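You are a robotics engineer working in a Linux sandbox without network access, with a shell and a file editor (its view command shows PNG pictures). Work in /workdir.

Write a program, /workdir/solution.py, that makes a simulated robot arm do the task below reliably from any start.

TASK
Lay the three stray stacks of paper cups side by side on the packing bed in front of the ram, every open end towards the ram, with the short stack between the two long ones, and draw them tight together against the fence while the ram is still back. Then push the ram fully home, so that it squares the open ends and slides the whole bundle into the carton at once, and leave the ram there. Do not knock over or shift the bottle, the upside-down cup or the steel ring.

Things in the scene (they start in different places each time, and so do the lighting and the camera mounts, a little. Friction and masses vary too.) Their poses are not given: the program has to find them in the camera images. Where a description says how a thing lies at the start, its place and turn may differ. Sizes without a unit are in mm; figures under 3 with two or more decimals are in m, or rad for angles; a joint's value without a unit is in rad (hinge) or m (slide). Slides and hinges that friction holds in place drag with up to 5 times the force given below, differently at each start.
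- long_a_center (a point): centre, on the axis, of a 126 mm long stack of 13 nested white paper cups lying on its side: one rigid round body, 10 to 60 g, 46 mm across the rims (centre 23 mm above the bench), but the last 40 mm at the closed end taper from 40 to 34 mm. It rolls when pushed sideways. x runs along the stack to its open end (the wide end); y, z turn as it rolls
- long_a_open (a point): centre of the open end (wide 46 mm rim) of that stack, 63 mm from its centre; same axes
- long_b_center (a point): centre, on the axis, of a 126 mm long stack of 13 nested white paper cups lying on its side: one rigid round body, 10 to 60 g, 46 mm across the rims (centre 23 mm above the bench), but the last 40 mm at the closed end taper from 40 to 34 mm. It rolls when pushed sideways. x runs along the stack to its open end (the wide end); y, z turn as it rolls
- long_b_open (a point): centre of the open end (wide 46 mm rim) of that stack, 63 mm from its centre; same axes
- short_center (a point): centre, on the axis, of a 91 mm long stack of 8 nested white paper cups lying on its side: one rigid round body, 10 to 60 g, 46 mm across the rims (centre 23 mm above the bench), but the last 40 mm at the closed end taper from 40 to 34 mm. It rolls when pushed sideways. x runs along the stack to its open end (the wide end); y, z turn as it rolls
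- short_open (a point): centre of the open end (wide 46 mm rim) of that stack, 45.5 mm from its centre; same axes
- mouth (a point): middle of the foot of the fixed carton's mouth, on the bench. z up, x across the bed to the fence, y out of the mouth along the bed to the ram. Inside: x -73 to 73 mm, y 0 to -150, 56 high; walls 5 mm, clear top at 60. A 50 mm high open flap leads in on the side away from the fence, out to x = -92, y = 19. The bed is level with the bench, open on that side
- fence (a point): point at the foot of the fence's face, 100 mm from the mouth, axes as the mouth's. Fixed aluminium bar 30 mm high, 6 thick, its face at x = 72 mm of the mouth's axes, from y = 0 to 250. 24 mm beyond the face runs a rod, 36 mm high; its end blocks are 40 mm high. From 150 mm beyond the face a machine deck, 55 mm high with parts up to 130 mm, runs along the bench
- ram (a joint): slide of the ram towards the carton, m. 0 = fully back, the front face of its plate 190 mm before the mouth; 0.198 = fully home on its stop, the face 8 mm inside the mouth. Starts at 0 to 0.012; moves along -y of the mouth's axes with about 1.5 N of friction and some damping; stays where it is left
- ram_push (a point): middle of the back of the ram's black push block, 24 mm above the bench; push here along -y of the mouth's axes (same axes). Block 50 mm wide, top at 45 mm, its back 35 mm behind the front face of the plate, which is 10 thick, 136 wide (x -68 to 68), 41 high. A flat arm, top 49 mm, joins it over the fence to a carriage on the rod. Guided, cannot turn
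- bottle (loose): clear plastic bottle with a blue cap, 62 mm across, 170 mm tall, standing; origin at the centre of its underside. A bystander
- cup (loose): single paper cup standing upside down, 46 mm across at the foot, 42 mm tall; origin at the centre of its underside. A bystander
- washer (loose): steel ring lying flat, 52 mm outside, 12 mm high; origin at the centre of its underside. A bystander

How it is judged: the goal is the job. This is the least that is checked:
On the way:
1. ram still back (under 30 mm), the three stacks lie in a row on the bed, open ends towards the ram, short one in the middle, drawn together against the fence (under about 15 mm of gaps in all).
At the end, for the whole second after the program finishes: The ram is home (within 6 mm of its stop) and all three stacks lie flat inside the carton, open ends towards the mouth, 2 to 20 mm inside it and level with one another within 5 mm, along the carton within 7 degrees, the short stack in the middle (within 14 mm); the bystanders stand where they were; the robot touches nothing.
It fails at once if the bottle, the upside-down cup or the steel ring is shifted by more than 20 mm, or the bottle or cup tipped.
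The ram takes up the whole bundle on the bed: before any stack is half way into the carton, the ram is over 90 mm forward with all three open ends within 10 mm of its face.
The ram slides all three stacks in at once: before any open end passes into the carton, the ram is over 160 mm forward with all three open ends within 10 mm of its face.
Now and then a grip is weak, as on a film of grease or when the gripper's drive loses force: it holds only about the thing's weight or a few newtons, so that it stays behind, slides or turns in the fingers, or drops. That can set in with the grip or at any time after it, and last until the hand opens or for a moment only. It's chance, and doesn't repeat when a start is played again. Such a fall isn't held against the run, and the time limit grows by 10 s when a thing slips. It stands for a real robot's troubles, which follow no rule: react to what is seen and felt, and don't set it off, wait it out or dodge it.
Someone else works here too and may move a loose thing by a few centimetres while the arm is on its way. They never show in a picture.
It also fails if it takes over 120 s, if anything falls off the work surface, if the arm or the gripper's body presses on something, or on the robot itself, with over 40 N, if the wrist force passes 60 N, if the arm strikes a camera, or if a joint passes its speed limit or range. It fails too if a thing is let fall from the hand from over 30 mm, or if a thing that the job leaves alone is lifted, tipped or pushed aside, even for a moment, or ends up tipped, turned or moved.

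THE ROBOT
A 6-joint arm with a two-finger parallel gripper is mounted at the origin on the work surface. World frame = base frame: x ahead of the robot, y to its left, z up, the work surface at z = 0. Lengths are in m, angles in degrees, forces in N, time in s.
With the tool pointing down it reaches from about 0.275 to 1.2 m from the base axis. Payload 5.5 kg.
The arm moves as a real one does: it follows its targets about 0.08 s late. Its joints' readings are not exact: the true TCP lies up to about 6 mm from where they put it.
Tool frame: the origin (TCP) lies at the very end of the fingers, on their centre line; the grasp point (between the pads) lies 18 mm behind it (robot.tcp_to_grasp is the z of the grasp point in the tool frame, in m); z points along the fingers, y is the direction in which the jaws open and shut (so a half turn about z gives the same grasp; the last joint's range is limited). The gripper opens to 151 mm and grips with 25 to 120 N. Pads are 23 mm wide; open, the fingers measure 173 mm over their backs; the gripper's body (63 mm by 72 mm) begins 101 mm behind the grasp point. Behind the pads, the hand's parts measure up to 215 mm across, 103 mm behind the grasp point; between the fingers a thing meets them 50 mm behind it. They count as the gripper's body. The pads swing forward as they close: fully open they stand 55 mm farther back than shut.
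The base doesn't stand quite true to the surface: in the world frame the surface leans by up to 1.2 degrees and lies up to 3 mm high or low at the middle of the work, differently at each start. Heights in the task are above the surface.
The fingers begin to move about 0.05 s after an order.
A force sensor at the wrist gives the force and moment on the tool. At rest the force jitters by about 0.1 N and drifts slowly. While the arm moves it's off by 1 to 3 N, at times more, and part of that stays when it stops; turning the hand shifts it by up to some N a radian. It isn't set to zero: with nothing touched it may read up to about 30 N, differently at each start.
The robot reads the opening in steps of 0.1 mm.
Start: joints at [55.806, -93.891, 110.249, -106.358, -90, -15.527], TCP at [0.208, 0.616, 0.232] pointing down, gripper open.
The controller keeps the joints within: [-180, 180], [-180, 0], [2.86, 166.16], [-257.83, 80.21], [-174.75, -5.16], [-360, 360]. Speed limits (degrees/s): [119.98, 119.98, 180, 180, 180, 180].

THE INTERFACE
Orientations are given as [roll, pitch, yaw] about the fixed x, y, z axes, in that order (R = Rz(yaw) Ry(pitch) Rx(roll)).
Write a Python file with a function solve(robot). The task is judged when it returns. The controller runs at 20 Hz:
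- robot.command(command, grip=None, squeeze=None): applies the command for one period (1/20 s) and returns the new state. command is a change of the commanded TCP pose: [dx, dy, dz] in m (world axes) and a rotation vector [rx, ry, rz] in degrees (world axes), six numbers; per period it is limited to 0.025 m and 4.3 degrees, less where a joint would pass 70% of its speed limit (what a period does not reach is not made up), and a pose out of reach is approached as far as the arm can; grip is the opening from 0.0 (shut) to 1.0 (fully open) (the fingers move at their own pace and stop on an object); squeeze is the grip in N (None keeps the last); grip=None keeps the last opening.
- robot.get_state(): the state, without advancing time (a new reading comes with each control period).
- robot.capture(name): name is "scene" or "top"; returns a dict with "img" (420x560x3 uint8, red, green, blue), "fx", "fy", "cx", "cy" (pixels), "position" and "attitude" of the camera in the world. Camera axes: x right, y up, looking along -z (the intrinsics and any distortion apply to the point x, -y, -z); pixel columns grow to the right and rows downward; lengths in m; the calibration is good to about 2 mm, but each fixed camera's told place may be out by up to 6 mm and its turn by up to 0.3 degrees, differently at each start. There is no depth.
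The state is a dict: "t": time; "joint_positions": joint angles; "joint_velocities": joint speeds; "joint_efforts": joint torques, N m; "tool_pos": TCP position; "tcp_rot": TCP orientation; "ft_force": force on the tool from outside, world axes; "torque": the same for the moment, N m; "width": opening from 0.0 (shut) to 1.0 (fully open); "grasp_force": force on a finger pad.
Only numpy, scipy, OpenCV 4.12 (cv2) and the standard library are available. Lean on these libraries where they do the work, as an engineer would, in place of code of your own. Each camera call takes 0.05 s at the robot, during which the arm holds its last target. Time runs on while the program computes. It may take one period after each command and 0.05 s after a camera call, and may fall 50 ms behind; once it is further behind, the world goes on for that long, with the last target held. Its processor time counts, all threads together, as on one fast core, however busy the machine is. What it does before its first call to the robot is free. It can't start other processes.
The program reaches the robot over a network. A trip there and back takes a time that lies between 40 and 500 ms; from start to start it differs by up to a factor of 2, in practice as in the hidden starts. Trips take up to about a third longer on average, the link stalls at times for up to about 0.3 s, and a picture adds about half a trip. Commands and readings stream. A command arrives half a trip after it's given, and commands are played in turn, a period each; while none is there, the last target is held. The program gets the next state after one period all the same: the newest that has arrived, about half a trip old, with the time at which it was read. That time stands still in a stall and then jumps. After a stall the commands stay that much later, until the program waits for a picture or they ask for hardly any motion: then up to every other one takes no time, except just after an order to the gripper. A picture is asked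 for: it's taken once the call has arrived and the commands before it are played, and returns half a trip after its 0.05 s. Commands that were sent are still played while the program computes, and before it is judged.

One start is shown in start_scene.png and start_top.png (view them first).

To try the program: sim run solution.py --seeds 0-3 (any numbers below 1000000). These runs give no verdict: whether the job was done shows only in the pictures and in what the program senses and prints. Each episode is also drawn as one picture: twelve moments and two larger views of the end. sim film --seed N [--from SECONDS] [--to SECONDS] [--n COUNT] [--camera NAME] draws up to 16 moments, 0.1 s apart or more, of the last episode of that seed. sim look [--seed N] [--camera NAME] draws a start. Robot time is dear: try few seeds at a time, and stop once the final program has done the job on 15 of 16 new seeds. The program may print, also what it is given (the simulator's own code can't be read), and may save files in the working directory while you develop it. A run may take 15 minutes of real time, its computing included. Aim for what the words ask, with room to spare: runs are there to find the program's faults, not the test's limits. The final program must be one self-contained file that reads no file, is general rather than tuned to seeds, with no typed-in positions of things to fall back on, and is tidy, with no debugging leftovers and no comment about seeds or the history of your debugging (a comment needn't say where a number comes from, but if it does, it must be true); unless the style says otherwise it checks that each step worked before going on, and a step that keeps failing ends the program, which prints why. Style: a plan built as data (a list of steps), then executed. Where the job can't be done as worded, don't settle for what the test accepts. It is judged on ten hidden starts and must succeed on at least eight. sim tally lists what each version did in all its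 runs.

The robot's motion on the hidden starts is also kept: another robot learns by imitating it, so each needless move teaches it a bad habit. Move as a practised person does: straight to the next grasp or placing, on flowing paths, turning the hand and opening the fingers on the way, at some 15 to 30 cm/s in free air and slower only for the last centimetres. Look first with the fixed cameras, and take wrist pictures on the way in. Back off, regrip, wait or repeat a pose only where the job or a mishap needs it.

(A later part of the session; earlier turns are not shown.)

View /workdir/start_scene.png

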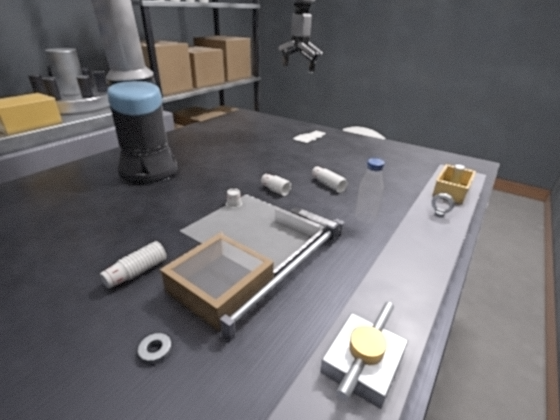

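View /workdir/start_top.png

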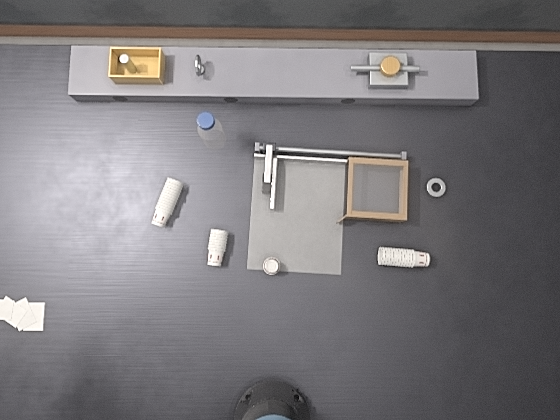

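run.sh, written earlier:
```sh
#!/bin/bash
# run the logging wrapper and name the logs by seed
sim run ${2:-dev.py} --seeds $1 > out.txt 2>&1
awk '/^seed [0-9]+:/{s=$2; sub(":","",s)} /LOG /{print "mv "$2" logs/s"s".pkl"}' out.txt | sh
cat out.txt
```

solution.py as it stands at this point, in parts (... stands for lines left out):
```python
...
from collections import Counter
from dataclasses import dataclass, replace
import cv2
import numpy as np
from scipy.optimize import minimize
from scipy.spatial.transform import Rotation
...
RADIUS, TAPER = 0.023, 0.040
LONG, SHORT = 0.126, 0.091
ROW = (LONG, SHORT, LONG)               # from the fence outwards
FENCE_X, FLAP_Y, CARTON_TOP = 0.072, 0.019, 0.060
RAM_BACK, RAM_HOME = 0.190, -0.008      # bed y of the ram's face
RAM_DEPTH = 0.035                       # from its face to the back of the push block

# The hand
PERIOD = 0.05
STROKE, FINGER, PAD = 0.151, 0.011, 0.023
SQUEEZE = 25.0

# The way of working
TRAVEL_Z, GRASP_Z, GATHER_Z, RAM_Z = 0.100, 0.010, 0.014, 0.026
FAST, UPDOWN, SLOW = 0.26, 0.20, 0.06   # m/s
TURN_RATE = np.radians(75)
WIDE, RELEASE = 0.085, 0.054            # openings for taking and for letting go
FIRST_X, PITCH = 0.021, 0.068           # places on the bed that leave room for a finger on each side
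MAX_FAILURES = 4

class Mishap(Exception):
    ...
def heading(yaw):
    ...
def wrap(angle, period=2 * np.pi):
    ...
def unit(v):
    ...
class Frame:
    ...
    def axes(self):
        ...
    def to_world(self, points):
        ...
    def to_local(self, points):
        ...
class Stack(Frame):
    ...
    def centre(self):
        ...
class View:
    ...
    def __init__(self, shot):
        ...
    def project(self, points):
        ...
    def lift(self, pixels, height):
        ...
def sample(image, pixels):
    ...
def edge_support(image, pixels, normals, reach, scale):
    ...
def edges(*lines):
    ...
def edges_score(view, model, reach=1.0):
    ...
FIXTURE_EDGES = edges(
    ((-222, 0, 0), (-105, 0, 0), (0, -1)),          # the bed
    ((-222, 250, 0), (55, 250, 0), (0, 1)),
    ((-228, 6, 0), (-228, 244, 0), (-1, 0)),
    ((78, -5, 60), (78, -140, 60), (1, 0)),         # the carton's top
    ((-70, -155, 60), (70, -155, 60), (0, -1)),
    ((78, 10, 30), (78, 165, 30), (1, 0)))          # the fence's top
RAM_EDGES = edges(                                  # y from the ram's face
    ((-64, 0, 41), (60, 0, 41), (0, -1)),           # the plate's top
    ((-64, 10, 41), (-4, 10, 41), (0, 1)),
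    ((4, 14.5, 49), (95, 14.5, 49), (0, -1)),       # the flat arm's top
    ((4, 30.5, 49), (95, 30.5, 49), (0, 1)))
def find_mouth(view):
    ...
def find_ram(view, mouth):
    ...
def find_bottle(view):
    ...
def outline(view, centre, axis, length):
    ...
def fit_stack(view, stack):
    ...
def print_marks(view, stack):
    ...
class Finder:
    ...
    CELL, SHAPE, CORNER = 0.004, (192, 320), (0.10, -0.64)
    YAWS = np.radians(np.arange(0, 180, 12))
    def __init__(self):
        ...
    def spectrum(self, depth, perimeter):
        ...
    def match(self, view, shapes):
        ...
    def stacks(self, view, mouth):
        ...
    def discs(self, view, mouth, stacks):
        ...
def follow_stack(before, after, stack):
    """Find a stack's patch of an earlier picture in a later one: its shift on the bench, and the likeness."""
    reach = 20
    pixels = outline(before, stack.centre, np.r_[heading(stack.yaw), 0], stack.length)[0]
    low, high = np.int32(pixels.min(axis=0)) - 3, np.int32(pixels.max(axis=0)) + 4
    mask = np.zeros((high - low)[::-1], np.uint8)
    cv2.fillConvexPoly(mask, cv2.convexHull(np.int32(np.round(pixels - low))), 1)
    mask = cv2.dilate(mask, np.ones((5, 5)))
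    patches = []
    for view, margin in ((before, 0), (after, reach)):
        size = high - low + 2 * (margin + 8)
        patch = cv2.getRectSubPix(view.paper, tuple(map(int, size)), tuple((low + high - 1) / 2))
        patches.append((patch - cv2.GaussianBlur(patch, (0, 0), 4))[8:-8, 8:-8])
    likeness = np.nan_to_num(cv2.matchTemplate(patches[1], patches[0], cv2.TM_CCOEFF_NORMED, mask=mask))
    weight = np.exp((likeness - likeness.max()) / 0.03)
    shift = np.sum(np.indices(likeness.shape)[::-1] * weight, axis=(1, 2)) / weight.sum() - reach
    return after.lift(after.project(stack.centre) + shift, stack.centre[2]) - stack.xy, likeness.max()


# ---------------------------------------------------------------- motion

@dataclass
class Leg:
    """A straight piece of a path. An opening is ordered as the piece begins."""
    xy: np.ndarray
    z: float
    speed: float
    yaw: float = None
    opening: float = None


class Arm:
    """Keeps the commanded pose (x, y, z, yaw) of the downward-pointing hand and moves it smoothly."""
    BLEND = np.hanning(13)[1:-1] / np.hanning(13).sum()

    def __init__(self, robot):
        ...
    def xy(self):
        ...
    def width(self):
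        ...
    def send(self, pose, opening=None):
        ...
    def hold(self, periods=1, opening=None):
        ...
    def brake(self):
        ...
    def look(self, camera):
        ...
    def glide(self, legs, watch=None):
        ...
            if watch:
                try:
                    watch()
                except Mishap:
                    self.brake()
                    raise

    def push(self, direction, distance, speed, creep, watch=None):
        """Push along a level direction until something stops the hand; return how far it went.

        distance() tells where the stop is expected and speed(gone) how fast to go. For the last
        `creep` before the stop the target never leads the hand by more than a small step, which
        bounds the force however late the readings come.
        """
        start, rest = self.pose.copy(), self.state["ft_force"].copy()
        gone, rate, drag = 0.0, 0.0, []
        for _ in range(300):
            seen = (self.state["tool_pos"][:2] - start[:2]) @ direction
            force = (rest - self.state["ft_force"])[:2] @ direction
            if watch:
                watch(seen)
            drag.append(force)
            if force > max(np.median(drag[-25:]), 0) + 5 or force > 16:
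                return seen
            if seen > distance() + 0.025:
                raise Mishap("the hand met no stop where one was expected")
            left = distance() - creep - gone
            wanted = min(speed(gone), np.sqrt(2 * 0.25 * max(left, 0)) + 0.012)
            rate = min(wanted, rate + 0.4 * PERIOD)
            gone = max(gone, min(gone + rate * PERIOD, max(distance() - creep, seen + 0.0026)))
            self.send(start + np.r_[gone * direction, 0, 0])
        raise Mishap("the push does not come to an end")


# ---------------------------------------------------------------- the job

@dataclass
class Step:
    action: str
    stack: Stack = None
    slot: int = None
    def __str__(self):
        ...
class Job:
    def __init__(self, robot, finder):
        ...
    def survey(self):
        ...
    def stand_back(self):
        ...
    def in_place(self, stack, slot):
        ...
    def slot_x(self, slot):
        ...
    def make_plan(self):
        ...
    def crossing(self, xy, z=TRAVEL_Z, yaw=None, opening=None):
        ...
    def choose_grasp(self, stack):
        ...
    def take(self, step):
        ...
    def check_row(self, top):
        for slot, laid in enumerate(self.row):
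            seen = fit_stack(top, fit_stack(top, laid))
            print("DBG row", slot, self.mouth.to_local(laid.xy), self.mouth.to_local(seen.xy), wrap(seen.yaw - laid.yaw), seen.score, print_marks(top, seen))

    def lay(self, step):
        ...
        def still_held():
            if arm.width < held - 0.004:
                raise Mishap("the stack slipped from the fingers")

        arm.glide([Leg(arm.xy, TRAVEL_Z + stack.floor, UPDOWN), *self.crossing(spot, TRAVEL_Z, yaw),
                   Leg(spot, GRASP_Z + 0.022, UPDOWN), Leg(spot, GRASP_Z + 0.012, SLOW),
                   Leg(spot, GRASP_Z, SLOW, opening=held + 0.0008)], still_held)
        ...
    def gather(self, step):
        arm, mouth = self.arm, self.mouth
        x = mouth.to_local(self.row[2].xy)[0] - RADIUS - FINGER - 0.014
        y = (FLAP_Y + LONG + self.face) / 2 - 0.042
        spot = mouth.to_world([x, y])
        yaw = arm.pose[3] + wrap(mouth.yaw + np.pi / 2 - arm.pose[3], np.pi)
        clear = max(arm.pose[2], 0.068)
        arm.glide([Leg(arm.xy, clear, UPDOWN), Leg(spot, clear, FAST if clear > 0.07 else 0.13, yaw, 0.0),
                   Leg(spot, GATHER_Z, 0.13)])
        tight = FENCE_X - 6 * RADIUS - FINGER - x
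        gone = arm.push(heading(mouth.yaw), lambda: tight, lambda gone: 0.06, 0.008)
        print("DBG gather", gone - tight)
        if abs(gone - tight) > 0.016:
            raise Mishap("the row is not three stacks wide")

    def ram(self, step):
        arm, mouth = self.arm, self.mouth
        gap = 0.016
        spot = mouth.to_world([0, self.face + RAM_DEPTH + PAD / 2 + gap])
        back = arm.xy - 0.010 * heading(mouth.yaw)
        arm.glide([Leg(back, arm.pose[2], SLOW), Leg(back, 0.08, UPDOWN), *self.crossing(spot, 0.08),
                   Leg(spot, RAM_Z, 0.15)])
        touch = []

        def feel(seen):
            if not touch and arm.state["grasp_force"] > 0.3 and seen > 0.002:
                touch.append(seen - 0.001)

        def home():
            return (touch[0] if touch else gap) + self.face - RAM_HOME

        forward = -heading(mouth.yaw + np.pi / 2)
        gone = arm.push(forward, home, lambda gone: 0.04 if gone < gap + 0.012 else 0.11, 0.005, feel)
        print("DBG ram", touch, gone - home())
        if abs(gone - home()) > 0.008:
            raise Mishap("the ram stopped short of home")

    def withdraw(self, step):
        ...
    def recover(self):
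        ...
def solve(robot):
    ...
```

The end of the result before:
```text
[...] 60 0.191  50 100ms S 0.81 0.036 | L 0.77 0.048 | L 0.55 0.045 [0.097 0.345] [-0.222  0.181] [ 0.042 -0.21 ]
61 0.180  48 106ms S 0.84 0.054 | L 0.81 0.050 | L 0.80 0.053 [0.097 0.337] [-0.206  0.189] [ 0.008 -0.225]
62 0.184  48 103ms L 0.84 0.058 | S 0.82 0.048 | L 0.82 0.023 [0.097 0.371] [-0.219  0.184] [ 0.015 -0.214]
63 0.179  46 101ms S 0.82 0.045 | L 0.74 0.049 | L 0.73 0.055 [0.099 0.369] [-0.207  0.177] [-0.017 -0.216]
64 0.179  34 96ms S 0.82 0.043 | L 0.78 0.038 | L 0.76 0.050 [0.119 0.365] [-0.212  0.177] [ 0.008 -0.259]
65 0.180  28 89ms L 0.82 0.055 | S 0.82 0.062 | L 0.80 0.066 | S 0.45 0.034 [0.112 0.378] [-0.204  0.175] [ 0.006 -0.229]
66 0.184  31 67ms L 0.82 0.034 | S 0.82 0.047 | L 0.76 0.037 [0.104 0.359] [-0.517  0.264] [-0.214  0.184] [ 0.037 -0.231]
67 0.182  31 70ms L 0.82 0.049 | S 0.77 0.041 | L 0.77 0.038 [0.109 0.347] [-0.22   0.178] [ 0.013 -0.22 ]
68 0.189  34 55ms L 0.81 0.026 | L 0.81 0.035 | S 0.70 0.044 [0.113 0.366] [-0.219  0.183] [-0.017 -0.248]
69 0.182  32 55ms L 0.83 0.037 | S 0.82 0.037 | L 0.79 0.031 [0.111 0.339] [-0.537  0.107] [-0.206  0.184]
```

```bash
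cd /workdir; time ./run.sh 0-1
```

```text
seed 0: stopped at 33.90 s: the program stopped with an error, or used up its computing time (33.9 s, 0.07 s of it while the program computed)
  peaks (forces smoothed over 0.04 s; joint_speed as a share of its limit): {'wrist_N': 14.48, 'joint_speed': 0.52}
  printed:
    Traceback (most recent call last):
      File "/workdir/solution.py", line 633, in solve
        getattr(job, step.action)(step)
        ~~~~~~~~~~~~~~~~~~~~~~~~~^^^^^^
      File "/workdir/solution.py", line 609, in ram
        raise Mishap("the ram stopped short of home")
    sol.Mishap: the ram stopped short of home
    
    During handling of the above exception, another exception occurred:
    
    Traceback (most recent call last):
      File "/workdir/dev.py", line 17, in solve
        try: sol.solve(r)
             ~~~~~~~~~^^^
      File "/workdir/solution.py", line 640, in solve
        job.recover()
        ~~~~~~~~~~~^^
      File "/workdir/solution.py", line 621, in recover
        self.survey()
        ~~~~~~~~~~~^^
      File "/workdir/solution.py", line 466, in survey
        raise Mishap(f"only {len(self.stacks)} of the three stacks can be seen lying on the bench")
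    sol.Mishap: only 2 of the three stacks can be seen lying on the bench
    DBG survey
      Frame(xy=array([ 0.6108, -0.181 ]), yaw=np.float64(-0.09976091158009687))
      0.18100000000000013
      [0.7596 0.1574]
      [[ 0.408  0.032]
     [ 0.592 -0.396]]
      Stack(xy=array([0.5992, 0.3075]), yaw=np.float64(2.294775601460303), length=0.126, floor=0.0, score=np.float32(0.80696404))
      Stack(xy=array([0.4795, 0.1714]), yaw=np.float64(5.887032191879165), length=0.126, floor=0.0, score=np.float32(0.8010649))
      Stack(xy=array([ 0.4221, -0.3215]), yaw=np.float64(0.24736600676311957), length=0.091, floor=0.0, score=np.float32(0.80755925))
    DBG follow [-0.0004  0.0006] 0.98984385
    DBG take stack 1 5.175
    DBG lay stack 1 8.5083
    DBG follow [-0.0002 -0.0002] 0.9886305
    DBG row 0 [0.021 0.1  ] [0.0249 0.1034] 0.007384803995913458 0.7157576 0.02721046
    DBG take stack 2 12.7583
    DBG lay stack 2 15.7667
    DBG follow [0.0001 0.0002] 0.95937955
    DBG row 0 [0.021 0.1  ] [0.0244 0.1033] -1.7912077350246136e-06 0.7060198 0.034657016
    DBG row 1 [-0.047   0.1175] [-0.0421  0.1167] -0.0031834707220150804 0.68550307 0.03269112
    DBG take stack 3 19.7583
    DBG lay stack 3 23.0083
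    DBG gather -0.002943316749251912
    DBG gather 27.5583
    DBG ram [np.float64(0.01878026003580628)] -0.17484817130635955
    ram: the ram stopped short of home 30.7583
    LOG /workdir/logs/1799218243612.pkl
seed 1: stopped at 33.26 s: the program stopped with an error, or used up its computing time (33.26 s, 0.07 s of it while the program computed)
  peaks (forces smoothed over 0.04 s; joint_speed as a share of its limit): {'wrist_N': 13.94, 'joint_speed': 0.33}
  printed:
    Traceback (most recent call last):
      File "/workdir/solution.py", line 633, in solve
        getattr(job, step.action)(step)
        ~~~~~~~~~~~~~~~~~~~~~~~~~^^^^^^
      File "/workdir/solution.py", line 609, in ram
        raise Mishap("the ram stopped short of home")
    sol.Mishap: the ram stopped short of home
    
    During handling of the above exception, another exception occurred:
    
    Traceback (most recent call last):
      File "/workdir/dev.py", line 17, in solve
        try: sol.solve(r)
             ~~~~~~~~~^^^
      File "/workdir/solution.py", line 640, in solve
        job.recover()
        ~~~~~~~~~~~^^
      File "/workdir/solution.py", line 621, in recover
        self.survey()
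        ~~~~~~~~~~~^^
      File "/workdir/solution.py", line 466, in survey
        raise Mishap(f"only {len(self.stacks)} of the three stacks can be seen lying on the bench")
    sol.Mishap: only 2 of the three stacks can be seen lying on the bench
    DBG survey
      Frame(xy=array([ 0.6489, -0.0339]), yaw=np.float64(0.09126700359481288))
      0.18200000000000013
      [0.7247 0.3228]
      [[ 0.42   0.144]
     [ 0.684 -0.276]]
      Stack(xy=array([ 0.4657, -0.1638]), yaw=np.float64(1.7861414673310283), length=0.126, floor=0.0, score=np.float32(0.7910247))
      Stack(xy=array([0.4366, 0.2661]), yaw=np.float64(1.3037673379657646), length=0.126, floor=0.0, score=np.float32(0.7876258))
      Stack(xy=array([0.5488, 0.405 ]), yaw=np.float64(1.4562281009497104), length=0.091, floor=0.0, score=np.float32(0.7904797))
    DBG follow [ 0.     -0.0002] 0.9930318
    DBG take stack 1 4.7917
    DBG lay stack 1 7.7917
    DBG follow [-0.0002  0.0012] 0.98291624
    DBG row 0 [0.021  0.1005] [0.0151 0.1025] -0.00019245478909457603 0.6797189 0.017467229
    DBG take stack 2 12.1083
    DBG lay stack 2 15.2
    DBG follow [ 0.0006 -0.0004] 0.93716747
    DBG row 0 [0.021  0.1005] [0.0147 0.1023] 0.010229024458846325 0.7081856 0.019071948
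    DBG row 1 [-0.047  0.118] [-0.0524  0.1201] -0.0038517428915723073 0.66358405 0.022824695
    DBG take stack 3 19.1917
    DBG lay stack 3 21.8833
    DBG gather 0.006569161571261792
    DBG gather 27.3
    DBG ram [np.float64(0.02531532558175993)] -0.18770594027738036
    ram: the ram stopped short of home 30.2333
    LOG /workdir/logs/1799218239358.pkl
seed 0 drawn, picture: /workdir/pics/film_6_0.png
seed 1 drawn, picture: /workdir/pics/film_6_1.png
2 run

real	1m50.818s
user	0m0.126s
sys	0m0.034s
```

```bash
cd /workdir; cat > plot.py <<'E'
import pickle,sys,numpy as np
np.set_printoptions(precision=1,suppress=True,linewidth=200)
log,pics=pickle.load(open('logs/s%s.pkl'%sys.argv[1],'rb')); f0=log[0][2]['ft_force']
for a,b in zip(sys.argv[2::2],sys.argv[3::2]):
    print('--')
    for P,g,s in log:
        if float(a)<=s['t']<=float(b): print('%.2f'%s['t'],P[:3]*1e3,'%.1f'%((g or 0)*151),s['tool_pos']*1e3,s['ft_force']-f0,'w %.1f gf %.1f'%(s['width']*151,s['grasp_force']))
E
python3 plot.py 0 7.9 9.1 24.4 28.2 29.8 31.2;python3 plot.py 1 7.3 8.4
```

View /workdir/pics/film_6_0.png

```text
--
7.92 [642.3 -77.6  20.2] 45.9 [642.3 -77.6  52.2] [-1.   1.3  0.1] w 45.1 gf 25.7
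7.97 [642.3 -77.6  17.4] 45.9 [642.2 -77.6  44.2] [-1.3  0.  -1.4] w 45.1 gf 25.7
8.02 [642.3 -77.6  15.1] 45.9 [642.1 -77.5  38.3] [-1.1 -0.3 -1.6] w 45.1 gf 25.7
8.07 [642.3 -77.6  13.2] 45.9 [642.1 -77.5  31.5] [-0.8  1.  -1.3] w 45.1 gf 25.7
8.12 [642.3 -77.6  11.8] 45.9 [642.  -77.5  26.7] [-1.3  0.3 -0.8] w 45.1 gf 25.7
8.14 [642.3 -77.6  10.9] 45.9 [642.  -77.5  25.3] [-1.4 -0.1 -1.1] w 45.1 gf 25.7
8.22 [642.3 -77.6  10.3] 45.9 [642.1 -77.5  19.7] [-1.1  0.5 -0.3] w 45.8 gf 3.4
8.27 [642.3 -77.6  10.1] 45.9 [642.1 -77.5  17.4] [-0.6  0.2 -0.8] w 45.8 gf 3.3
8.32 [642.3 -77.6  10. ] 45.9 [642.1 -77.5  14.7] [-0.7 -0.6 -0.3] w 45.8 gf 3.3
8.38 [642.3 -77.6  10. ] 45.9 [642.1 -77.5  13. ] [-0.9 -0.3 -0.8] w 45.8 gf 3.3
8.43 [642.3 -77.6  10. ] 54.0 [642.1 -77.5  11.6] [-0.9  0.1 -0.6] w 45.8 gf 3.3
8.47 [642.3 -77.6  10. ] 54.0 [642.1 -77.5  10.9] [-1.   0.1 -0.7] w 45.8 gf 3.3
8.51 [642.3 -77.6  10. ] 54.0 [642.1 -77.5  10.3] [-0.8  0.6 -0.7] w 45.8 gf 3.3
8.55 [642.3 -77.6  10.1] 54.0 [642.2 -77.5  10.1] [-0.7  0.2 -0.7] w 45.8 gf 3.3
8.59 [642.3 -77.6  10.6] 54.0 [642.2 -77.5  10. ] [-0.7  0.3 -0.6] w 45.8 gf 3.3
8.67 [642.3 -77.6  12. ] 54.0 [642.2 -77.5   9.9] [-0.9  0.1 -0. ] w 47.4 gf 0.0
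8.71 [642.3 -77.6  14.6] 54.0 [642.3 -77.6  10. ] [-0.7  0.1  0.2] w 53.0 gf 0.0
8.76 [642.3 -77.6  18.8] 54.0 [642.3 -77.6  10. ] [-0.6  0.3  0.1] w 54.0 gf 0.0
8.82 [642.3 -77.6  24.6] 54.0 [642.3 -77.6  10. ] [-0.8  0.3 -0.2] w 54.0 gf 0.0
8.88 [642.3 -77.6  32. ] 54.0 [642.2 -77.5  10.3] [-0.7  0.2 -0.6] w 54.0 gf 0.0
8.93 [642.3 -77.6  40.6] 54.0 [642.2 -77.5  11. ] [-0.9  0.1 -0.3] w 54.0 gf 0.0
8.97 [642.3 -77.6  50.1] 54.0 [642.1 -77.5  12.2] [-1.2 -0.5 -0.3] w 54.0 gf 0.0
9.00 [642.2 -77.7  59.9] 54.0 [642.1 -77.5  13.8] [-1.  -0.3 -0.8] w 54.0 gf 0.0
9.07 [641.7 -78.2  69.4] 54.0 [641.9 -77.5  19.8] [-0.9 -0.3 -0.9] w 54.0 gf 0.0
--
24.41 [460.7 -44.3  16.7] 0.0 [465.7 -46.5  61. ] [-1.2 -6.4  0.8] w 0.0 gf 0.0
24.47 [460.7 -44.3  15.2] 0.0 [463.2 -45.4  56.2] [-1.5 -6.8  1. ] w 0.0 gf 0.0
24.52 [460.7 -44.3  14.4] 0.0 [461.9 -44.8  51.1] [-1.2 -7.4  1. ] w 0.0 gf 0.0
24.53 [460.7 -44.3  14.1] 0.0 [461.6 -44.7  49.2] [-1.1 -7.1  1.2] w 0.0 gf 0.0
24.62 [460.7 -44.3  14. ] 0.0 [460.9 -44.4  39.3] [-0.  -6.3  0.3] w 0.0 gf 0.0
24.66 [461.7 -44.4  14. ] 0.0 [460.8 -44.4  34.3] [-0.9 -5.8  0.1] w 0.0 gf 0.0
24.72 [463.7 -44.6  14. ] 0.0 [460.7 -44.3  27.9] [-1.6 -6.9 -0.6] w -0.0 gf 0.0
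24.77 [466.7 -44.9  14. ] 0.0 [460.6 -44.3  23.2] [-1.1 -6.8 -0.8] w 0.0 gf 0.0
24.79 [469.7 -45.2  14. ] 0.0 [460.6 -44.3  21.2] [-1.3 -7.  -0.7] w 0.0 gf 0.0
24.87 [472.6 -45.5  14. ] 0.0 [460.5 -44.2  16.9] [-0.7 -6.4 -0.8] w -0.0 gf 0.0
24.92 [475.6 -45.8  14. ] 0.0 [460.5 -44.2  15.3] [-0.5 -6.5 -0.6] w -0.0 gf 0.0
24.97 [478.6 -46.1  14. ] 0.0 [460.5 -44.2  14.4] [-0.7 -6.4 -0.3] w 0.0 gf 0.0
25.02 [481.6 -46.4  14. ] 0.0 [460.8 -44.2  14. ] [-1.  -6.7 -0.3] w 0.0 gf 0.0
25.06 [484.6 -46.7  14. ] 0.0 [461.6 -44.3  13.9] [-0.9 -6.5 -0.3] w 0.0 gf 0.0
25.10 [487.6 -47.   14. ] 0.0 [463.1 -44.5  13.9] [-1.4 -6.3 -0.2] w 0.0 gf 0.0
25.17 [490.6 -47.3  14. ] 0.0 [466.6 -44.9  13.9] [-0.7 -6.8  0. ] w 0.0 gf 0.0
25.22 [493.5 -47.6  14. ] 0.0 [469.6 -45.2  14. ] [-0.2 -7.1  0.6] w 0.0 gf 0.0
25.25 [496.5 -47.9  14. ] 0.0 [471.6 -45.4  14. ] [ 0.1 -7.6  0.3] w 0.0 gf 0.0
25.29 [499.5 -48.2  14. ] 0.0 [474.1 -45.7  14. ] [-0.4 -6.6  0. ] w 0.0 gf 0.0
25.36 [502.5 -48.5  14. ] 0.0 [478.1 -46.1  14. ] [-1.  -6.6  0.3] w -0.0 gf 0.0
25.41 [505.5 -48.8  14. ] 0.0 [481.1 -46.4  14. ] [-0.7 -5.9 -0.1] w -0.0 gf 0.0
25.44 [508.5 -49.1  14. ] 0.0 [483.1 -46.6  14. ] [-0.7 -6.4 -0.4] w -0.0 gf 0.0
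25.51 [511.5 -49.4  14. ] 0.0 [487. -47.  14.] [-0.2 -7.1 -0.1] w -0.0 gf 0.0
25.56 [514.4 -49.7  14. ] 0.0 [490.  -47.3  14. ] [-0.4 -6.5 -0.4] w -0.0 gf 0.0
25.62 [517.4 -50.   14. ] 0.0 [493.5 -47.6  14. ] [-0.4 -6.8 -0.1] w 0.0 gf 0.0
25.66 [520.4 -50.3  14. ] 0.0 [496.  -47.9  14. ] [-0.9 -6.1 -0.2] w 0.0 gf 0.0
25.72 [523.4 -50.6  14. ] 0.0 [499.5 -48.2  14. ] [-1.3 -6.2  0. ] w -0.0 gf 0.0
25.75 [526.4 -50.9  14. ] 0.0 [501.4 -48.4  14. ] [-1.  -6.3  0.8] w -0.0 gf 0.0
25.81 [529.4 -51.2  14. ] 0.0 [505.  -48.8  14. ] [-0.8 -6.7 -0. ] w -0.0 gf 0.0
25.87 [532.3 -51.5  14. ] 0.0 [508.4 -49.1  14. ] [-0.3 -6.7 -0.1] w -0.0 gf 0.0
25.92 [535.3 -51.8  14. ] 0.0 [511.4 -49.4  14. ] [-0.4 -6.4 -0.2] w -0.0 gf 0.0
25.96 [537.9 -52.1  14. ] 0.0 [513.9 -49.6  14. ] [-0.5 -6.8  0.4] w 0.0 gf 0.0
26.01 [538.3 -52.1  14. ] 0.0 [516.9 -50.   14. ] [-1.1 -6.7  0.3] w -0.0 gf 0.0
26.07 [538.3 -52.1  14. ] 0.0 [520.4 -50.3  14. ] [-1.5 -6.8  0.6] w -0.0 gf 0.2
26.12 [538.3 -52.1  14. ] 0.0 [523.3 -50.6  14. ] [-0.2 -7.1  0.2] w -0.0 gf 0.0
26.13 [538.3 -52.1  14. ] 0.0 [524.4 -50.7  14. ] [-0.2 -6.8 -0.4] w -0.0 gf 0.0
26.18 [538.3 -52.1  14. ] 0.0 [527.3 -51.   14. ] [-0.9 -6.8 -0.3] w -0.0 gf 0.0
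26.26 [538.3 -52.1  14. ] 0.0 [531.9 -51.5  14. ] [-0.7 -6.7 -0.2] w 0.0 gf 0.0
26.30 [538.3 -52.1  14. ] 0.0 [534.3 -51.7  14. ] [-0.2 -6.4 -0.4] w 0.0 gf 0.0
26.37 [538.3 -52.1  14. ] 0.0 [537.4 -52.1  14.1] [ 0.4 -7.3  0.1] w -0.0 gf 0.0
26.39 [538.9 -52.2  14. ] 0.0 [537.9 -52.1  14.1] [ 0.5 -7.2  0.1] w -0.0 gf 0.0
26.47 [539.5 -52.2  14. ] 0.0 [538.4 -52.1  14. ] [-0.4 -6.7  0.1] w 0.0 gf 0.0
26.51 [540.1 -52.3  14. ] 0.0 [538.3 -52.1  14. ] [-0.7 -6.6  0. ] w 0.0 gf 0.0
26.56 [540.7 -52.4  14. ] 0.0 [538.3 -52.1  14. ] [-0.7 -6.5 -0. ] w 0.0 gf 0.0
26.62 [540.9 -52.4  14. ] 0.0 [538.5 -52.1  14. ] [-1.1 -6.5 -0. ] w 0.0 gf 0.0
26.67 [541.1 -52.4  14. ] 0.0 [538.8 -52.1  14. ] [-0.8 -6.4  0.1] w 0.0 gf 0.0
26.70 [541.4 -52.4  14. ] 0.0 [539.1 -52.2  14. ] [-0.8 -6.4 -0.2] w 0.0 gf 0.0
26.75 [541.6 -52.4  14. ] 0.0 [539.5 -52.2  14. ] [-0.7 -6.9 -0.2] w 0.0 gf 0.0
26.79 [542.1 -52.5  14. ] 0.0 [539.9 -52.3  14. ] [-0.9 -6.6 -0.2] w 0.0 gf 0.0
26.85 [542.5 -52.5  14. ] 0.0 [540.5 -52.3  14. ] [-0.9 -6.7 -0.1] w -0.0 gf 0.0
26.90 [543.1 -52.6  14. ] 0.0 [540.9 -52.4  14. ] [-0.7 -6.7 -0.1] w -0.0 gf 0.0
26.92 [543.5 -52.6  14. ] 0.0 [540.9 -52.4  14. ] [-0.6 -6.6 -0.1] w -0.0 gf 0.0
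26.92 [543.5 -52.6  14. ] 0.0 [540.9 -52.4  14. ] [-0.6 -6.6 -0.1] w -0.0 gf 0.0
26.92 [543.5 -52.6  14. ] 0.0 [540.9 -52.4  14. ] [-0.6 -6.6 -0.1] w -0.0 gf 0.0
26.92 [543.5 -52.6  14. ] 0.0 [540.9 -52.4  14. ] [-0.6 -6.6 -0.1] w -0.0 gf 0.0
27.13 [543.5 -52.6  14. ] 0.0 [542.3 -52.5  14. ] [-0.2 -6.6 -0.2] w -0.0 gf 0.0
27.20 [544.1 -52.7  14. ] 0.0 [542.5 -52.5  14. ] [-0.5 -6.6 -0. ] w -0.0 gf 0.0
27.26 [544.7 -52.8  14. ] 0.0 [542.5 -52.5  14. ] [-0.7 -6.4 -0.2] w 0.0 gf 0.0
27.32 [545.1 -52.8  14. ] 0.0 [542.8 -52.5  14. ] [-1.6 -6.1  0.2] w -0.0 gf 0.7
27.35 [545.4 -52.8  14. ] 0.0 [543.  -52.5  13.9] [-3.5 -6.1  0.7] w -0.0 gf 1.6
27.41 [545.5 -52.8  14. ] 0.0 [543.  -52.5  13.8] [-4.3 -6.3  0.9] w -0.0 gf 2.0
27.43 [545.6 -52.8  14. ] 0.0 [543.  -52.5  13.8] [-4.2 -6.3  0.9] w -0.0 gf 1.9
27.48 [545.6 -52.8  14. ] 0.0 [543.1 -52.5  13.7] [-5.4 -6.2  1.2] w -0.0 gf 2.4
27.56 [545.7 -52.9  14. ] 0.0 [543.4 -52.5  13.5] [-9.9 -6.2  1.1] w -0.0 gf 4.7
27.61 [545.6 -52.8  14. ] 0.0 [543.5 -52.5  13.3] [-12.1  -6.2   1.3] w -0.0 gf 5.8
27.67 [545.5 -52.8  14. ] 0.0 [543.6 -52.4  13.1] [-14.3  -6.3   1.1] w -0.0 gf 6.8
27.70 [545.1 -52.8  14. ] 0.0 [543.6 -52.4  13. ] [-14.8  -6.5   1. ] w -0.0 gf 7.1
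27.77 [544.3 -52.7  14.1] 0.0 [543.6 -52.4  12.9] [-14.9  -6.5   1.2] w -0.0 gf 7.1
27.82 [543.2 -52.6  14.5] 0.0 [543.6 -52.3  12.8] [-15.1  -6.6   1.1] w -0.0 gf 7.2
27.86 [541.8 -52.5  15.5] 0.0 [543.6 -52.4  12.8] [-14.9  -6.7   1. ] w -0.0 gf 7.1
27.92 [540.2 -52.3  17.7] 0.0 [543.5 -52.4  12.9] [-13.1  -6.9  -0.4] w -0.0 gf 6.3
27.95 [538.7 -52.2  21.4] 0.0 [543.5 -52.4  12.9] [-11.8  -6.9  -0.3] w -0.0 gf 5.6
28.02 [537.5 -52.   26.7] 0.0 [543.1 -52.4  13.3] [-5.6 -6.5 -0.4] w -0.0 gf 2.6
28.07 [536.6 -51.9  33.5] 0.0 [542.8 -52.4  13.8] [-1.8 -6.6 -0.5] w -0.0 gf 0.8
28.12 [536.2 -51.7  41.6] 0.0 [542.1 -52.4  14.9] [-0.2 -6.5 -0.5] w -0.0 gf 0.0
28.17 [536.4 -51.1  50.2] 0.0 [540.8 -52.3  16.7] [ 0.1 -6.1 -1.3] w -0.0 gf 0.0
--
29.82 [634.   50.4  26. ] 0.0 [634.8  61.4  28. ] [-0.6 -5.8 -0.8] w 0.0 gf 0.0
29.86 [633.8  48.4  26. ] 0.0 [634.8  61.4  26.9] [-0.4 -6.2 -0.6] w 0.0 gf 0.0
29.92 [633.6  46.4  26. ] 0.0 [634.9  61.2  26.1] [-0.4 -5.8 -0.4] w 0.0 gf 0.0
29.97 [633.4  44.4  26. ] 0.0 [634.9  60.7  25.9] [-0.2 -5.4 -0.2] w 0.0 gf 0.0
30.01 [633.2  42.4  26. ] 0.0 [634.8  59.5  25.9] [-0.3 -6.  -0.4] w 0.0 gf 0.0
30.03 [633.   40.4  26. ] 0.0 [634.8  58.7  25.9] [-0.4 -6.6 -0.1] w 0.0 gf 0.0
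30.12 [632.8  38.4  26. ] 0.0 [634.5  55.4  26. ] [-0.7 -6.6  0.6] w 0.0 gf 0.0
30.14 [632.6  36.4  26. ] 0.0 [634.4  54.4  26. ] [-0.7 -6.5  0.6] w 0.0 gf 0.0
30.15 [632.4  34.4  26. ] 0.0 [634.4  54.1  26. ] [-0.9 -6.5  0.3] w 0.0 gf 0.0
30.15 [632.2  32.5  26. ] 0.0 [634.4  54.1  26. ] [-0.9 -6.5  0.3] w 0.0 gf 0.0
30.15 [631.9  29.5  26. ] 0.0 [634.4  54.1  26. ] [-0.9 -6.5  0.3] w 0.0 gf 0.0
30.33 [631.5  25.5  26. ] 0.0 [633.6  46.8  26. ] [-0.4 -6.6 -0. ] w 0.0 gf 0.0
30.38 [631.   20.5  26. ] 0.0 [633.4  44.8  26. ] [-0.1 -6.1 -0.4] w -0.0 gf 0.0
30.47 [630.5  15.   26. ] 0.0 [633.2  41.6  26. ] [ 0.2 -0.6  0.3] w 0.0 gf 2.9
30.52 [629.9   9.6  26. ] 0.0 [632.9  39.9  26. ] [ 0.3 -1.5  0.1] w -0.0 gf 2.6
30.57 [629.4   4.1  26. ] 0.0 [632.7  37.9  26. ] [ 0.6 -1.9 -0.5] w -0.0 gf 2.6
30.62 [628.8  -1.4  26. ] 0.0 [632.5  36.   26. ] [ 0.6 -1.6 -1.2] w -0.0 gf 2.6
30.64 [628.3  -6.8  26. ] 0.0 [632.4  35.   25.9] [ 0.4 -1.4 -1.5] w -0.0 gf 2.6
30.69 [627.7 -12.3  26. ] 0.0 [632.2  32.8  25.9] [ 0.9 -0.5 -1.6] w -0.0 gf 2.7
30.76 [627.2 -17.8  26. ] 0.0 [631.8  28.5  25.9] [ 1.3  0.2 -2.4] w -0.0 gf 2.8
30.82 [627.2 -17.8  26. ] 54.0 [631.2  23.6  25.9] [ 1.9 -0.1 -2.6] w -0.0 gf 3.1
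30.86 [627.2 -17.8  26. ] 54.0 [630.8  19.3  25.9] [ 1.2  0.3 -3. ] w -0.0 gf 3.1
30.92 [627.2 -17.8  26. ] 54.0 [630.1  13.   25.8] [ 1.7 -0.8 -3.3] w -0.0 gf 3.1
30.96 [627.2 -17.8  26.1] 54.0 [629.7   8.5  25.8] [ 1.  -0.7 -2.2] w -0.0 gf 3.1
31.02 [627.2 -17.8  26.6] 54.0 [629.    2.1  25.8] [ 1.  -0.1 -3.2] w -0.0 gf 3.1
31.07 [627.2 -17.8  28. ] 54.0 [628.4  -3.4  25.8] [ 0.8 -0.6 -3.1] w -0.0 gf 3.1
31.12 [627.2 -17.8  30.6] 54.0 [627.9  -8.8  25.7] [ 1.2 -0.8 -3.4] w -0.0 gf 3.1
31.16 [627.2 -17.8  34.8] 54.0 [627.4 -13.3  25.7] [ 0.4 -3.2 -3.2] w -0.0 gf 2.7
31.20 [627.2 -17.8  40.6] 54.0 [627.1 -16.1  25.7] [-0.3 -3.1 -0.1] w 2.5 gf 2.6
--
7.34 [660.2  74.1  12.6] 45.7 [659.9  74.1  26.9] [-0.1  0.6 -0.8] w 44.9 gf 25.7
7.38 [660.2  74.1  11.4] 45.7 [659.9  74.1  24.2] [ 0.1  0.5 -0.6] w 44.9 gf 25.7
7.42 [660.2  74.1  10.6] 45.7 [659.9  74.1  21.2] [ 0.6  0.7 -0.7] w 45.7 gf 7.4
7.48 [660.2  74.1  10.2] 45.7 [659.9  74.1  17.4] [ 0.7  0.7 -0.2] w 45.8 gf 5.6
7.53 [660.2  74.1  10. ] 45.7 [660.   74.1  15.5] [ 0.2  0.6 -0.6] w 45.8 gf 5.6
7.57 [660.2  74.1  10. ] 45.7 [660.   74.1  13.8] [ 0.3  0.6 -0.6] w 45.8 gf 5.6
7.63 [660.2  74.1  10. ] 45.7 [660.   74.1  11.8] [ 0.5  0.8 -0.7] w 45.8 gf 5.6
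7.68 [660.2  74.1  10. ] 54.0 [660.   74.1  10.8] [ 0.7  0.3 -0.4] w 45.8 gf 5.6
7.72 [660.2  74.1  10. ] 54.0 [660.   74.1  10.3] [ 0.8  0.7 -0.3] w 45.8 gf 5.6
7.79 [660.2  74.1  10. ] 54.0 [660.   74.1  10. ] [ 0.6  0.7 -0. ] w 45.8 gf 5.6
7.83 [660.2  74.1  10.1] 54.0 [660.1  74.1   9.9] [ 0.7  0.8 -0. ] w 45.8 gf 5.6
7.88 [660.2  74.1  10.6] 54.0 [660.1  74.1   9.9] [ 0.8  0.8 -0.1] w 45.8 gf 5.6
7.93 [660.2  74.1  12. ] 54.0 [660.1  74.1  10. ] [0.7 0.8 0.6] w 52.1 gf 0.0
7.97 [660.2  74.1  14.6] 54.0 [660.1  74.1  10. ] [0.9 0.7 0.4] w 53.9 gf 0.0
8.03 [660.2  74.1  18.8] 54.0 [660.1  74.   10. ] [0.8 0.7 0.3] w 54.0 gf 0.0
8.09 [660.2  74.1  24.6] 54.0 [660.1  74.1  10.1] [0.7 0.8 0.2] w 54.0 gf 0.0
8.13 [660.2  74.1  32. ] 54.0 [660.   74.1  10.5] [ 0.8  0.9 -0.3] w 54.0 gf 0.0
8.19 [660.2  74.1  40.6] 54.0 [660.   74.1  11.9] [ 0.6  1.3 -1. ] w 54.0 gf 0.0
8.24 [660.2  74.1  50.1] 54.0 [659.9  74.1  14.3] [ 0.2  1.2 -1.4] w 54.0 gf 0.0
8.26 [660.1  74.2  59.9] 54.0 [659.9  74.1  15.4] [ 0.3  0.6 -1. ] w 54.0 gf 0.0
8.34 [659.9  74.9  69.4] 54.0 [659.8  74.1  23.6] [ 0.3  0.2 -1.5] w 54.0 gf 0.0
8.38 [659.3  76.5  78. ] 54.0 [659.8  74.1  29.4] [ 0.2  0.7 -0.2] w 54.0 gf 0.0
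```

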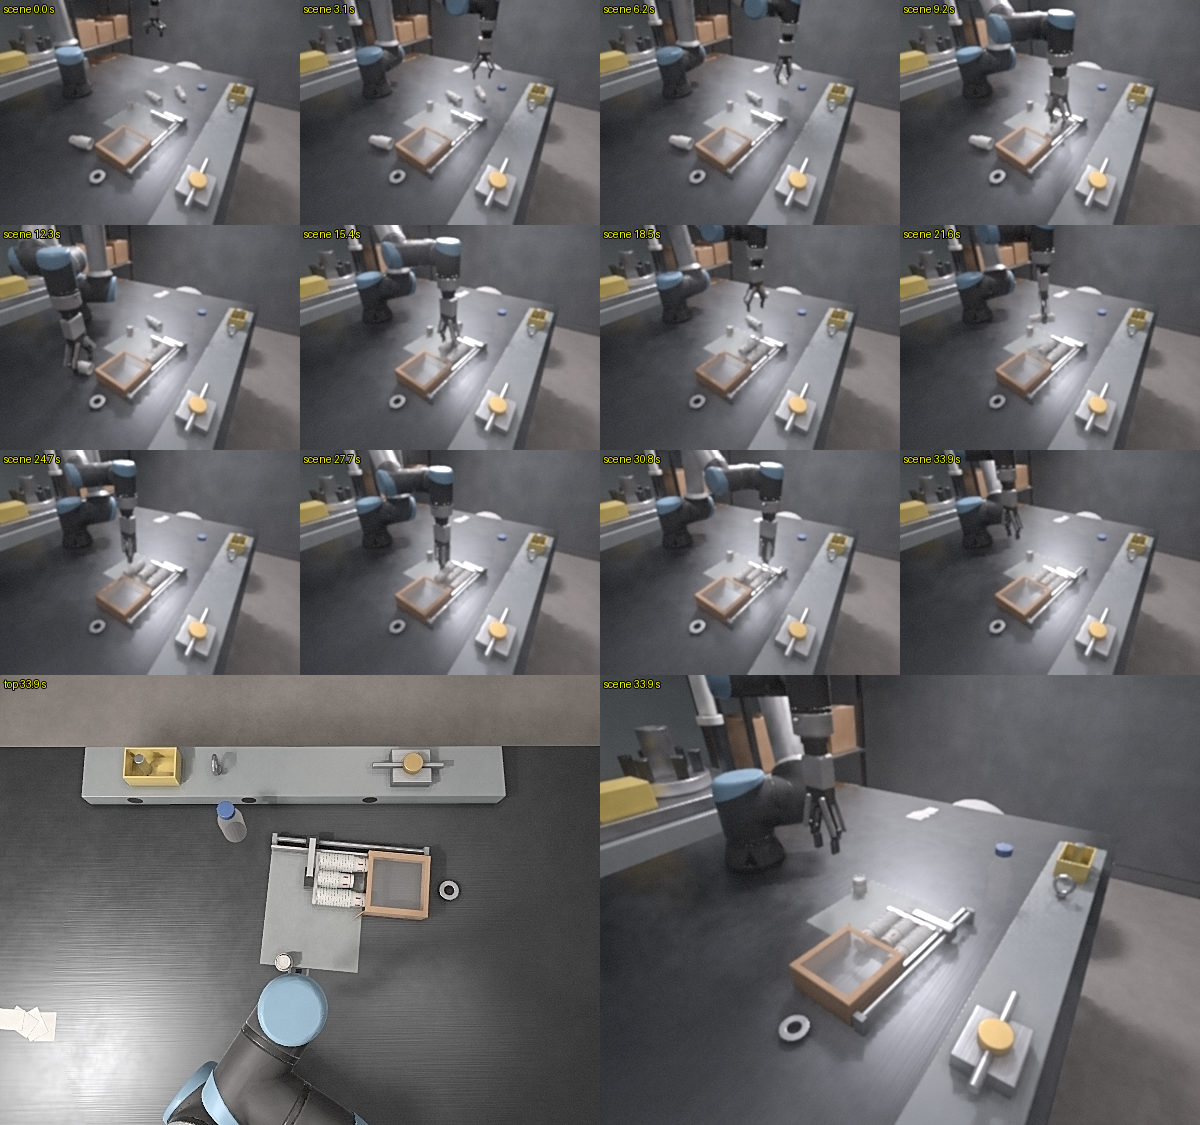

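```bash
cd /workdir; python3 - <<'E'
s=open('solution.py').read()
a=s.index("    def push(self"); b=s.index("# ---------------------------------------------------------------- the job")
s=s[:a]+'''    def push(self, direction, stop, speed, force, watch=None):
        """Push along a level direction until a finger feels `force`; return how far the hand went.

        stop() tells how far on the stop is expected, speed(gone) how fast to go. From shortly before
        the stop the target leads the hand by a small step at most, which bounds the force however
        late the readings come.
        """
        start, gone, rate = self.pose.copy(), 0.0, 0.0
        for _ in range(400):
            seen = (self.state["tool_pos"][:2] - start[:2]) @ direction
            if watch:
                watch(seen)
            if self.state["grasp_force"] > force:
                return seen
            if seen > stop() + 0.025:
                break
            near = stop() - self.CREEP_FROM
            rate = min(speed(gone), np.sqrt(0.5 * max(near - gone, 0)) + 0.007, rate + 0.4 * PERIOD)
            gone = max(gone, min(gone + rate * PERIOD, max(near, seen) + self.MAX_LEAD))
            self.send(start + np.r_[gone * direction, 0, 0])
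        raise Mishap("the hand met no stop where one was expected")


'''+s[b:]
s=s.replace('''np.hanning(13).sum()
''','''np.hanning(13).sum()
    CREEP_FROM, MAX_LEAD = 0.005, 0.0028
''')
s=s.replace('''        gone = arm.push(heading(mouth.yaw), lambda: tight, lambda gone: 0.06, 0.008)''','''        gone = arm.push(heading(mouth.yaw), lambda: tight, lambda gone: 0.07, 2.5)''')
s=s.replace("0.11, 0.005, feel)","0.11, 6.5, feel)").replace("gap = 0.016","gap = 0.022").replace("gone < gap + 0.012","gone < gap + 0.010")
s=s.replace('''        tight = FENCE_X - 6 * RADIUS - FINGER - x
''','''        tight = FENCE_X - 6 * RADIUS - FINGER - x - self.ex
''')
s=s.replace('''            print("DBG row"''','''            self.ex = self.mouth.to_local(seen.xy)[0] - self.mouth.to_local(laid.xy)[0]
            print("DBG row"''')
s=s.replace("GRASP_Z, GATHER_Z, RAM_Z = 0.100, 0.010,","GRASP_Z, GATHER_Z, RAM_Z = 0.100, 0.011,").replace("held + 0.0008","held + 0.0007")
open('solution.py','w').write(s)
E
./run.sh 2-9 | grep -v "Stack(\|^ *\[\|^ *0\.\|Frame\|DBG take\|DBG lay\|DBG survey"
```

```text
seed 2: ran (36.74 s, 0.09 s of it while the program computed)
  peaks (forces smoothed over 0.04 s; joint_speed as a share of its limit): {'wrist_N': 27.21, 'joint_speed': 0.51}
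  printed:
    DBG follow [ 0.0011 -0.0002] 0.9896267
    DBG follow [ 0.0003 -0.0002] 0.9952144
    DBG row 0 [0.021  0.1035] [0.0268 0.1031] -0.01148056003960729 0.7323171 0.04395347
    DBG follow [-0. -0.] 0.9956887
    DBG row 0 [0.021  0.1035] [0.0266 0.1031] -0.009020929311220893 0.74508786 0.04682146
    DBG row 1 [-0.047  0.121] [-0.0412  0.1235] -0.010896820405513541 0.7326712 0.0369279
    DBG gather 0.0006542437720425676
    DBG gather 26.3667
    DBG ram [np.float64(0.02464034634775042)] 0.0025474520446194526
    DBG ram 32.9167
    DBG withdraw 35.35
    LOG /workdir/logs/1799218436350.pkl
seed 3: ran (37.39 s, 0.09 s of it while the program computed)
  peaks (forces smoothed over 0.04 s; joint_speed as a share of its limit): {'wrist_N': 26.93, 'joint_speed': 0.48}
  printed:
    DBG follow [ 0.     -0.0001] 0.98503894
    DBG follow [ 0.0001 -0.0001] 0.997343
    DBG row 0 [0.021  0.1005] [0.0226 0.1006] 0.00657141888898094 0.7185186 0.02541031
    DBG follow [-0.     -0.0001] 0.996172
    DBG row 0 [0.021  0.1005] [0.0223 0.1006] 0.009822634297278032 0.72407573 0.024596788
    DBG row 1 [-0.047  0.118] [-0.0454  0.117 ] -0.0071925940740400485 0.7155121 0.035560317
    DBG gather 0.0019616140070584653
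    DBG gather 27.375
    DBG ram [np.float64(0.0208687287435054)] 0.000491019591020575
    DBG ram 33.3333
    DBG withdraw 35.9917
    LOG /workdir/logs/1799218433546.pkl
seed 4: ran (37.68 s, 0.09 s of it while the program computed)
  peaks (forces smoothed over 0.04 s; joint_speed as a share of its limit): {'wrist_N': 32.54, 'joint_speed': 0.48}
  printed:
    DBG follow [ 0.0006 -0.0008] 0.99707025
    DBG follow [-0.0004 -0.0007] 0.97432
    DBG row 0 [0.021 0.103] [0.0144 0.1105] -0.021485367327826577 0.6016613 0.05014076
    DBG follow [ 0.0002 -0.0004] 0.9896772
    DBG row 0 [0.021 0.103] [0.0145 0.1109] -0.008551314680449451 0.6686466 0.035870567
    DBG row 1 [-0.047   0.1205] [-0.0521  0.1255] -0.013669637204162477 0.6247483 0.03580928
    DBG gather 0.0012680508541061675
    DBG gather 27.5917
    DBG ram [np.float64(0.022995512019994273)] 0.0008392642284103524
    DBG ram 33.6167
    DBG withdraw 36.2583
    LOG /workdir/logs/1799218447252.pkl
seed 5: ran (36.62 s, 0.11 s of it while the program computed)
  peaks (forces smoothed over 0.04 s; joint_speed as a share of its limit): {'wrist_N': 24.39, 'joint_speed': 0.55}
  printed:
    DBG follow [-0.0005  0.0004] 0.99111754
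    DBG follow [0.     0.0001] 0.9938133
    DBG row 0 [0.021  0.1035] [0.0174 0.1091] -0.012565574507477972 0.7186321 0.03319274
    DBG follow [0.0001 0.0001] 0.9847237
    DBG row 0 [0.021  0.1035] [0.0174 0.1091] -0.012286235075667395 0.7173555 0.035312224
    DBG row 1 [-0.047  0.121] [-0.0521  0.1213] -0.01258778092327395 0.687996 0.034033146
    DBG gather -0.0014814416101040923
    DBG gather 26.2667
    DBG ram [np.float64(0.02442969984278417)] 0.0016009283264661889
    DBG ram 32.7083
    DBG withdraw 35.2167
    LOG /workdir/logs/1799218431751.pkl
seed 6: ran (36.69 s, 0.07 s of it while the program computed)
  peaks (forces smoothed over 0.04 s; joint_speed as a share of its limit): {'wrist_N': 30.85, 'joint_speed': 0.57}
  printed:
    DBG follow [ 0.0003 -0.0001] 0.9915522
    DBG follow [ 0.0006 -0.0002] 0.9835962
    DBG row 0 [0.021  0.1018] [0.0186 0.1053] 0.0038107872559600686 0.61833906 0.03722862
    DBG follow [-0.0001 -0.    ] 0.990449
    DBG row 0 [0.021  0.1018] [0.0185 0.1052] 0.007790386848022468 0.6313846 0.03564769
    DBG row 1 [-0.047   0.1193] [-0.0495  0.1174] 0.004525437874051352 0.6068626 0.031575203
    DBG gather 0.0006488801737472849
    DBG gather 26.9417
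    DBG ram [np.float64(0.023518370449523925)] -0.00018278118999043302
    DBG ram 32.75
    DBG withdraw 35.2583
    LOG /workdir/logs/1799218528806.pkl
seed 7: ran (43.97 s, 0.16 s of it while the program computed)
  peaks (forces smoothed over 0.04 s; joint_speed as a share of its limit): {'wrist_N': 25.65, 'joint_speed': 0.58}
  printed:
    DBG follow [ 0.0001 -0.0005] 0.99710125
    DBG follow [ 0.0001 -0.0009] 0.9976113
    DBG row 0 [0.021 0.101] [0.02  0.106] -0.017333019584853115 0.673594 0.062758535
    DBG follow [ 0.0004 -0.0001] 0.98534185
    DBG row 0 [0.021 0.101] [0.0196 0.1059] -0.012455759250080689 0.6686946 0.06570134
    DBG row 1 [-0.047   0.1185] [-0.0482  0.119 ] -0.027949578397846953 0.6166139 0.053240277
    lay stack 3: the stack slipped from the fingers 21.175
    DBG follow [ 0.0004 -0.0001] 0.98623675
    DBG row 0 [0.0196 0.1058] [0.0196 0.1059] 0.0008410706182173655 0.6679548 0.065323
    DBG row 1 [-0.0482  0.119 ] [-0.0482  0.119 ] 0.0032202141257799966 0.6178128 0.05220175
    DBG gather 0.002177348757531297
    DBG gather 33.5583
    DBG ram [np.float64(0.020918433474592664)] 0.0028637472075522252
    DBG ram 40.15
    DBG withdraw 42.55
    LOG /workdir/logs/1799218547168.pkl
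seed 8: ran (35.88 s, 0.06 s of it while the program computed)
  peaks (forces smoothed over 0.04 s; joint_speed as a share of its limit): {'wrist_N': 30.78, 'joint_speed': 0.31}
  printed:
    DBG follow [-0.     -0.0001] 0.99928564
    DBG follow [-0.0001 -0.0001] 0.9994312
    DBG row 0 [0.021  0.1018] [0.0202 0.1037] -0.017652661086272836 0.66523546 0.04499274
    DBG follow [-0.0001 -0.0001] 0.9983245
    DBG row 0 [0.021  0.1018] [0.0207 0.1036] -0.0038341422732428576 0.69650185 0.042859375
    DBG row 1 [-0.047   0.1193] [-0.0473  0.1205] -0.01659966756482678 0.64516765 0.044581458
    DBG gather 0.0006872324547689823
    DBG gather 26.275
    DBG ram [np.float64(0.020807601612448098)] 0.0010137407749861438
    DBG ram 32.275
    DBG withdraw 34.4583
    LOG /workdir/logs/1799218520465.pkl
seed 9: ran (37.53 s, 0.09 s of it while the program computed)
  peaks (forces smoothed over 0.04 s; joint_speed as a share of its limit): {'wrist_N': 31.02, 'joint_speed': 0.51}
  printed:
    DBG follow [-0.0004  0.0001] 0.9843187
    DBG follow [-0.      0.0001] 0.97216153
    DBG row 0 [0.021  0.1038] [0.0275 0.1041] 0.005781766337716654 0.71026254 0.034911897
    DBG follow [0.0004 0.0002] 0.97752523
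    DBG row 0 [0.021  0.1038] [0.0274 0.1041] 0.00560864435446673 0.7134537 0.035701476
    DBG row 1 [-0.047   0.1213] [-0.041   0.1317] 0.00525384834000997 0.7018847 0.03582895
    DBG gather 0.0010944852692061913
    DBG gather 27.3833
    DBG ram [np.float64(0.02624737887774257)] 0.0005498470137086653
    DBG ram 33.475
    DBG withdraw 36.1083
    LOG /workdir/logs/1799218533956.pkl
seed 2 drawn, picture: /workdir/pics/film_14_2.png
seed 3 drawn, picture: /workdir/pics/film_14_3.png
seed 4 drawn, picture: /workdir/pics/film_14_4.png
seed 5 drawn, picture: /workdir/pics/film_14_5.png
seed 6 drawn, picture: /workdir/pics/film_14_6.png
seed 7 drawn, picture: /workdir/pics/film_14_7.png
seed 8 drawn, picture: /workdir/pics/film_14_8.png
seed 9 drawn, picture: /workdir/pics/film_14_9.png
8 run
```

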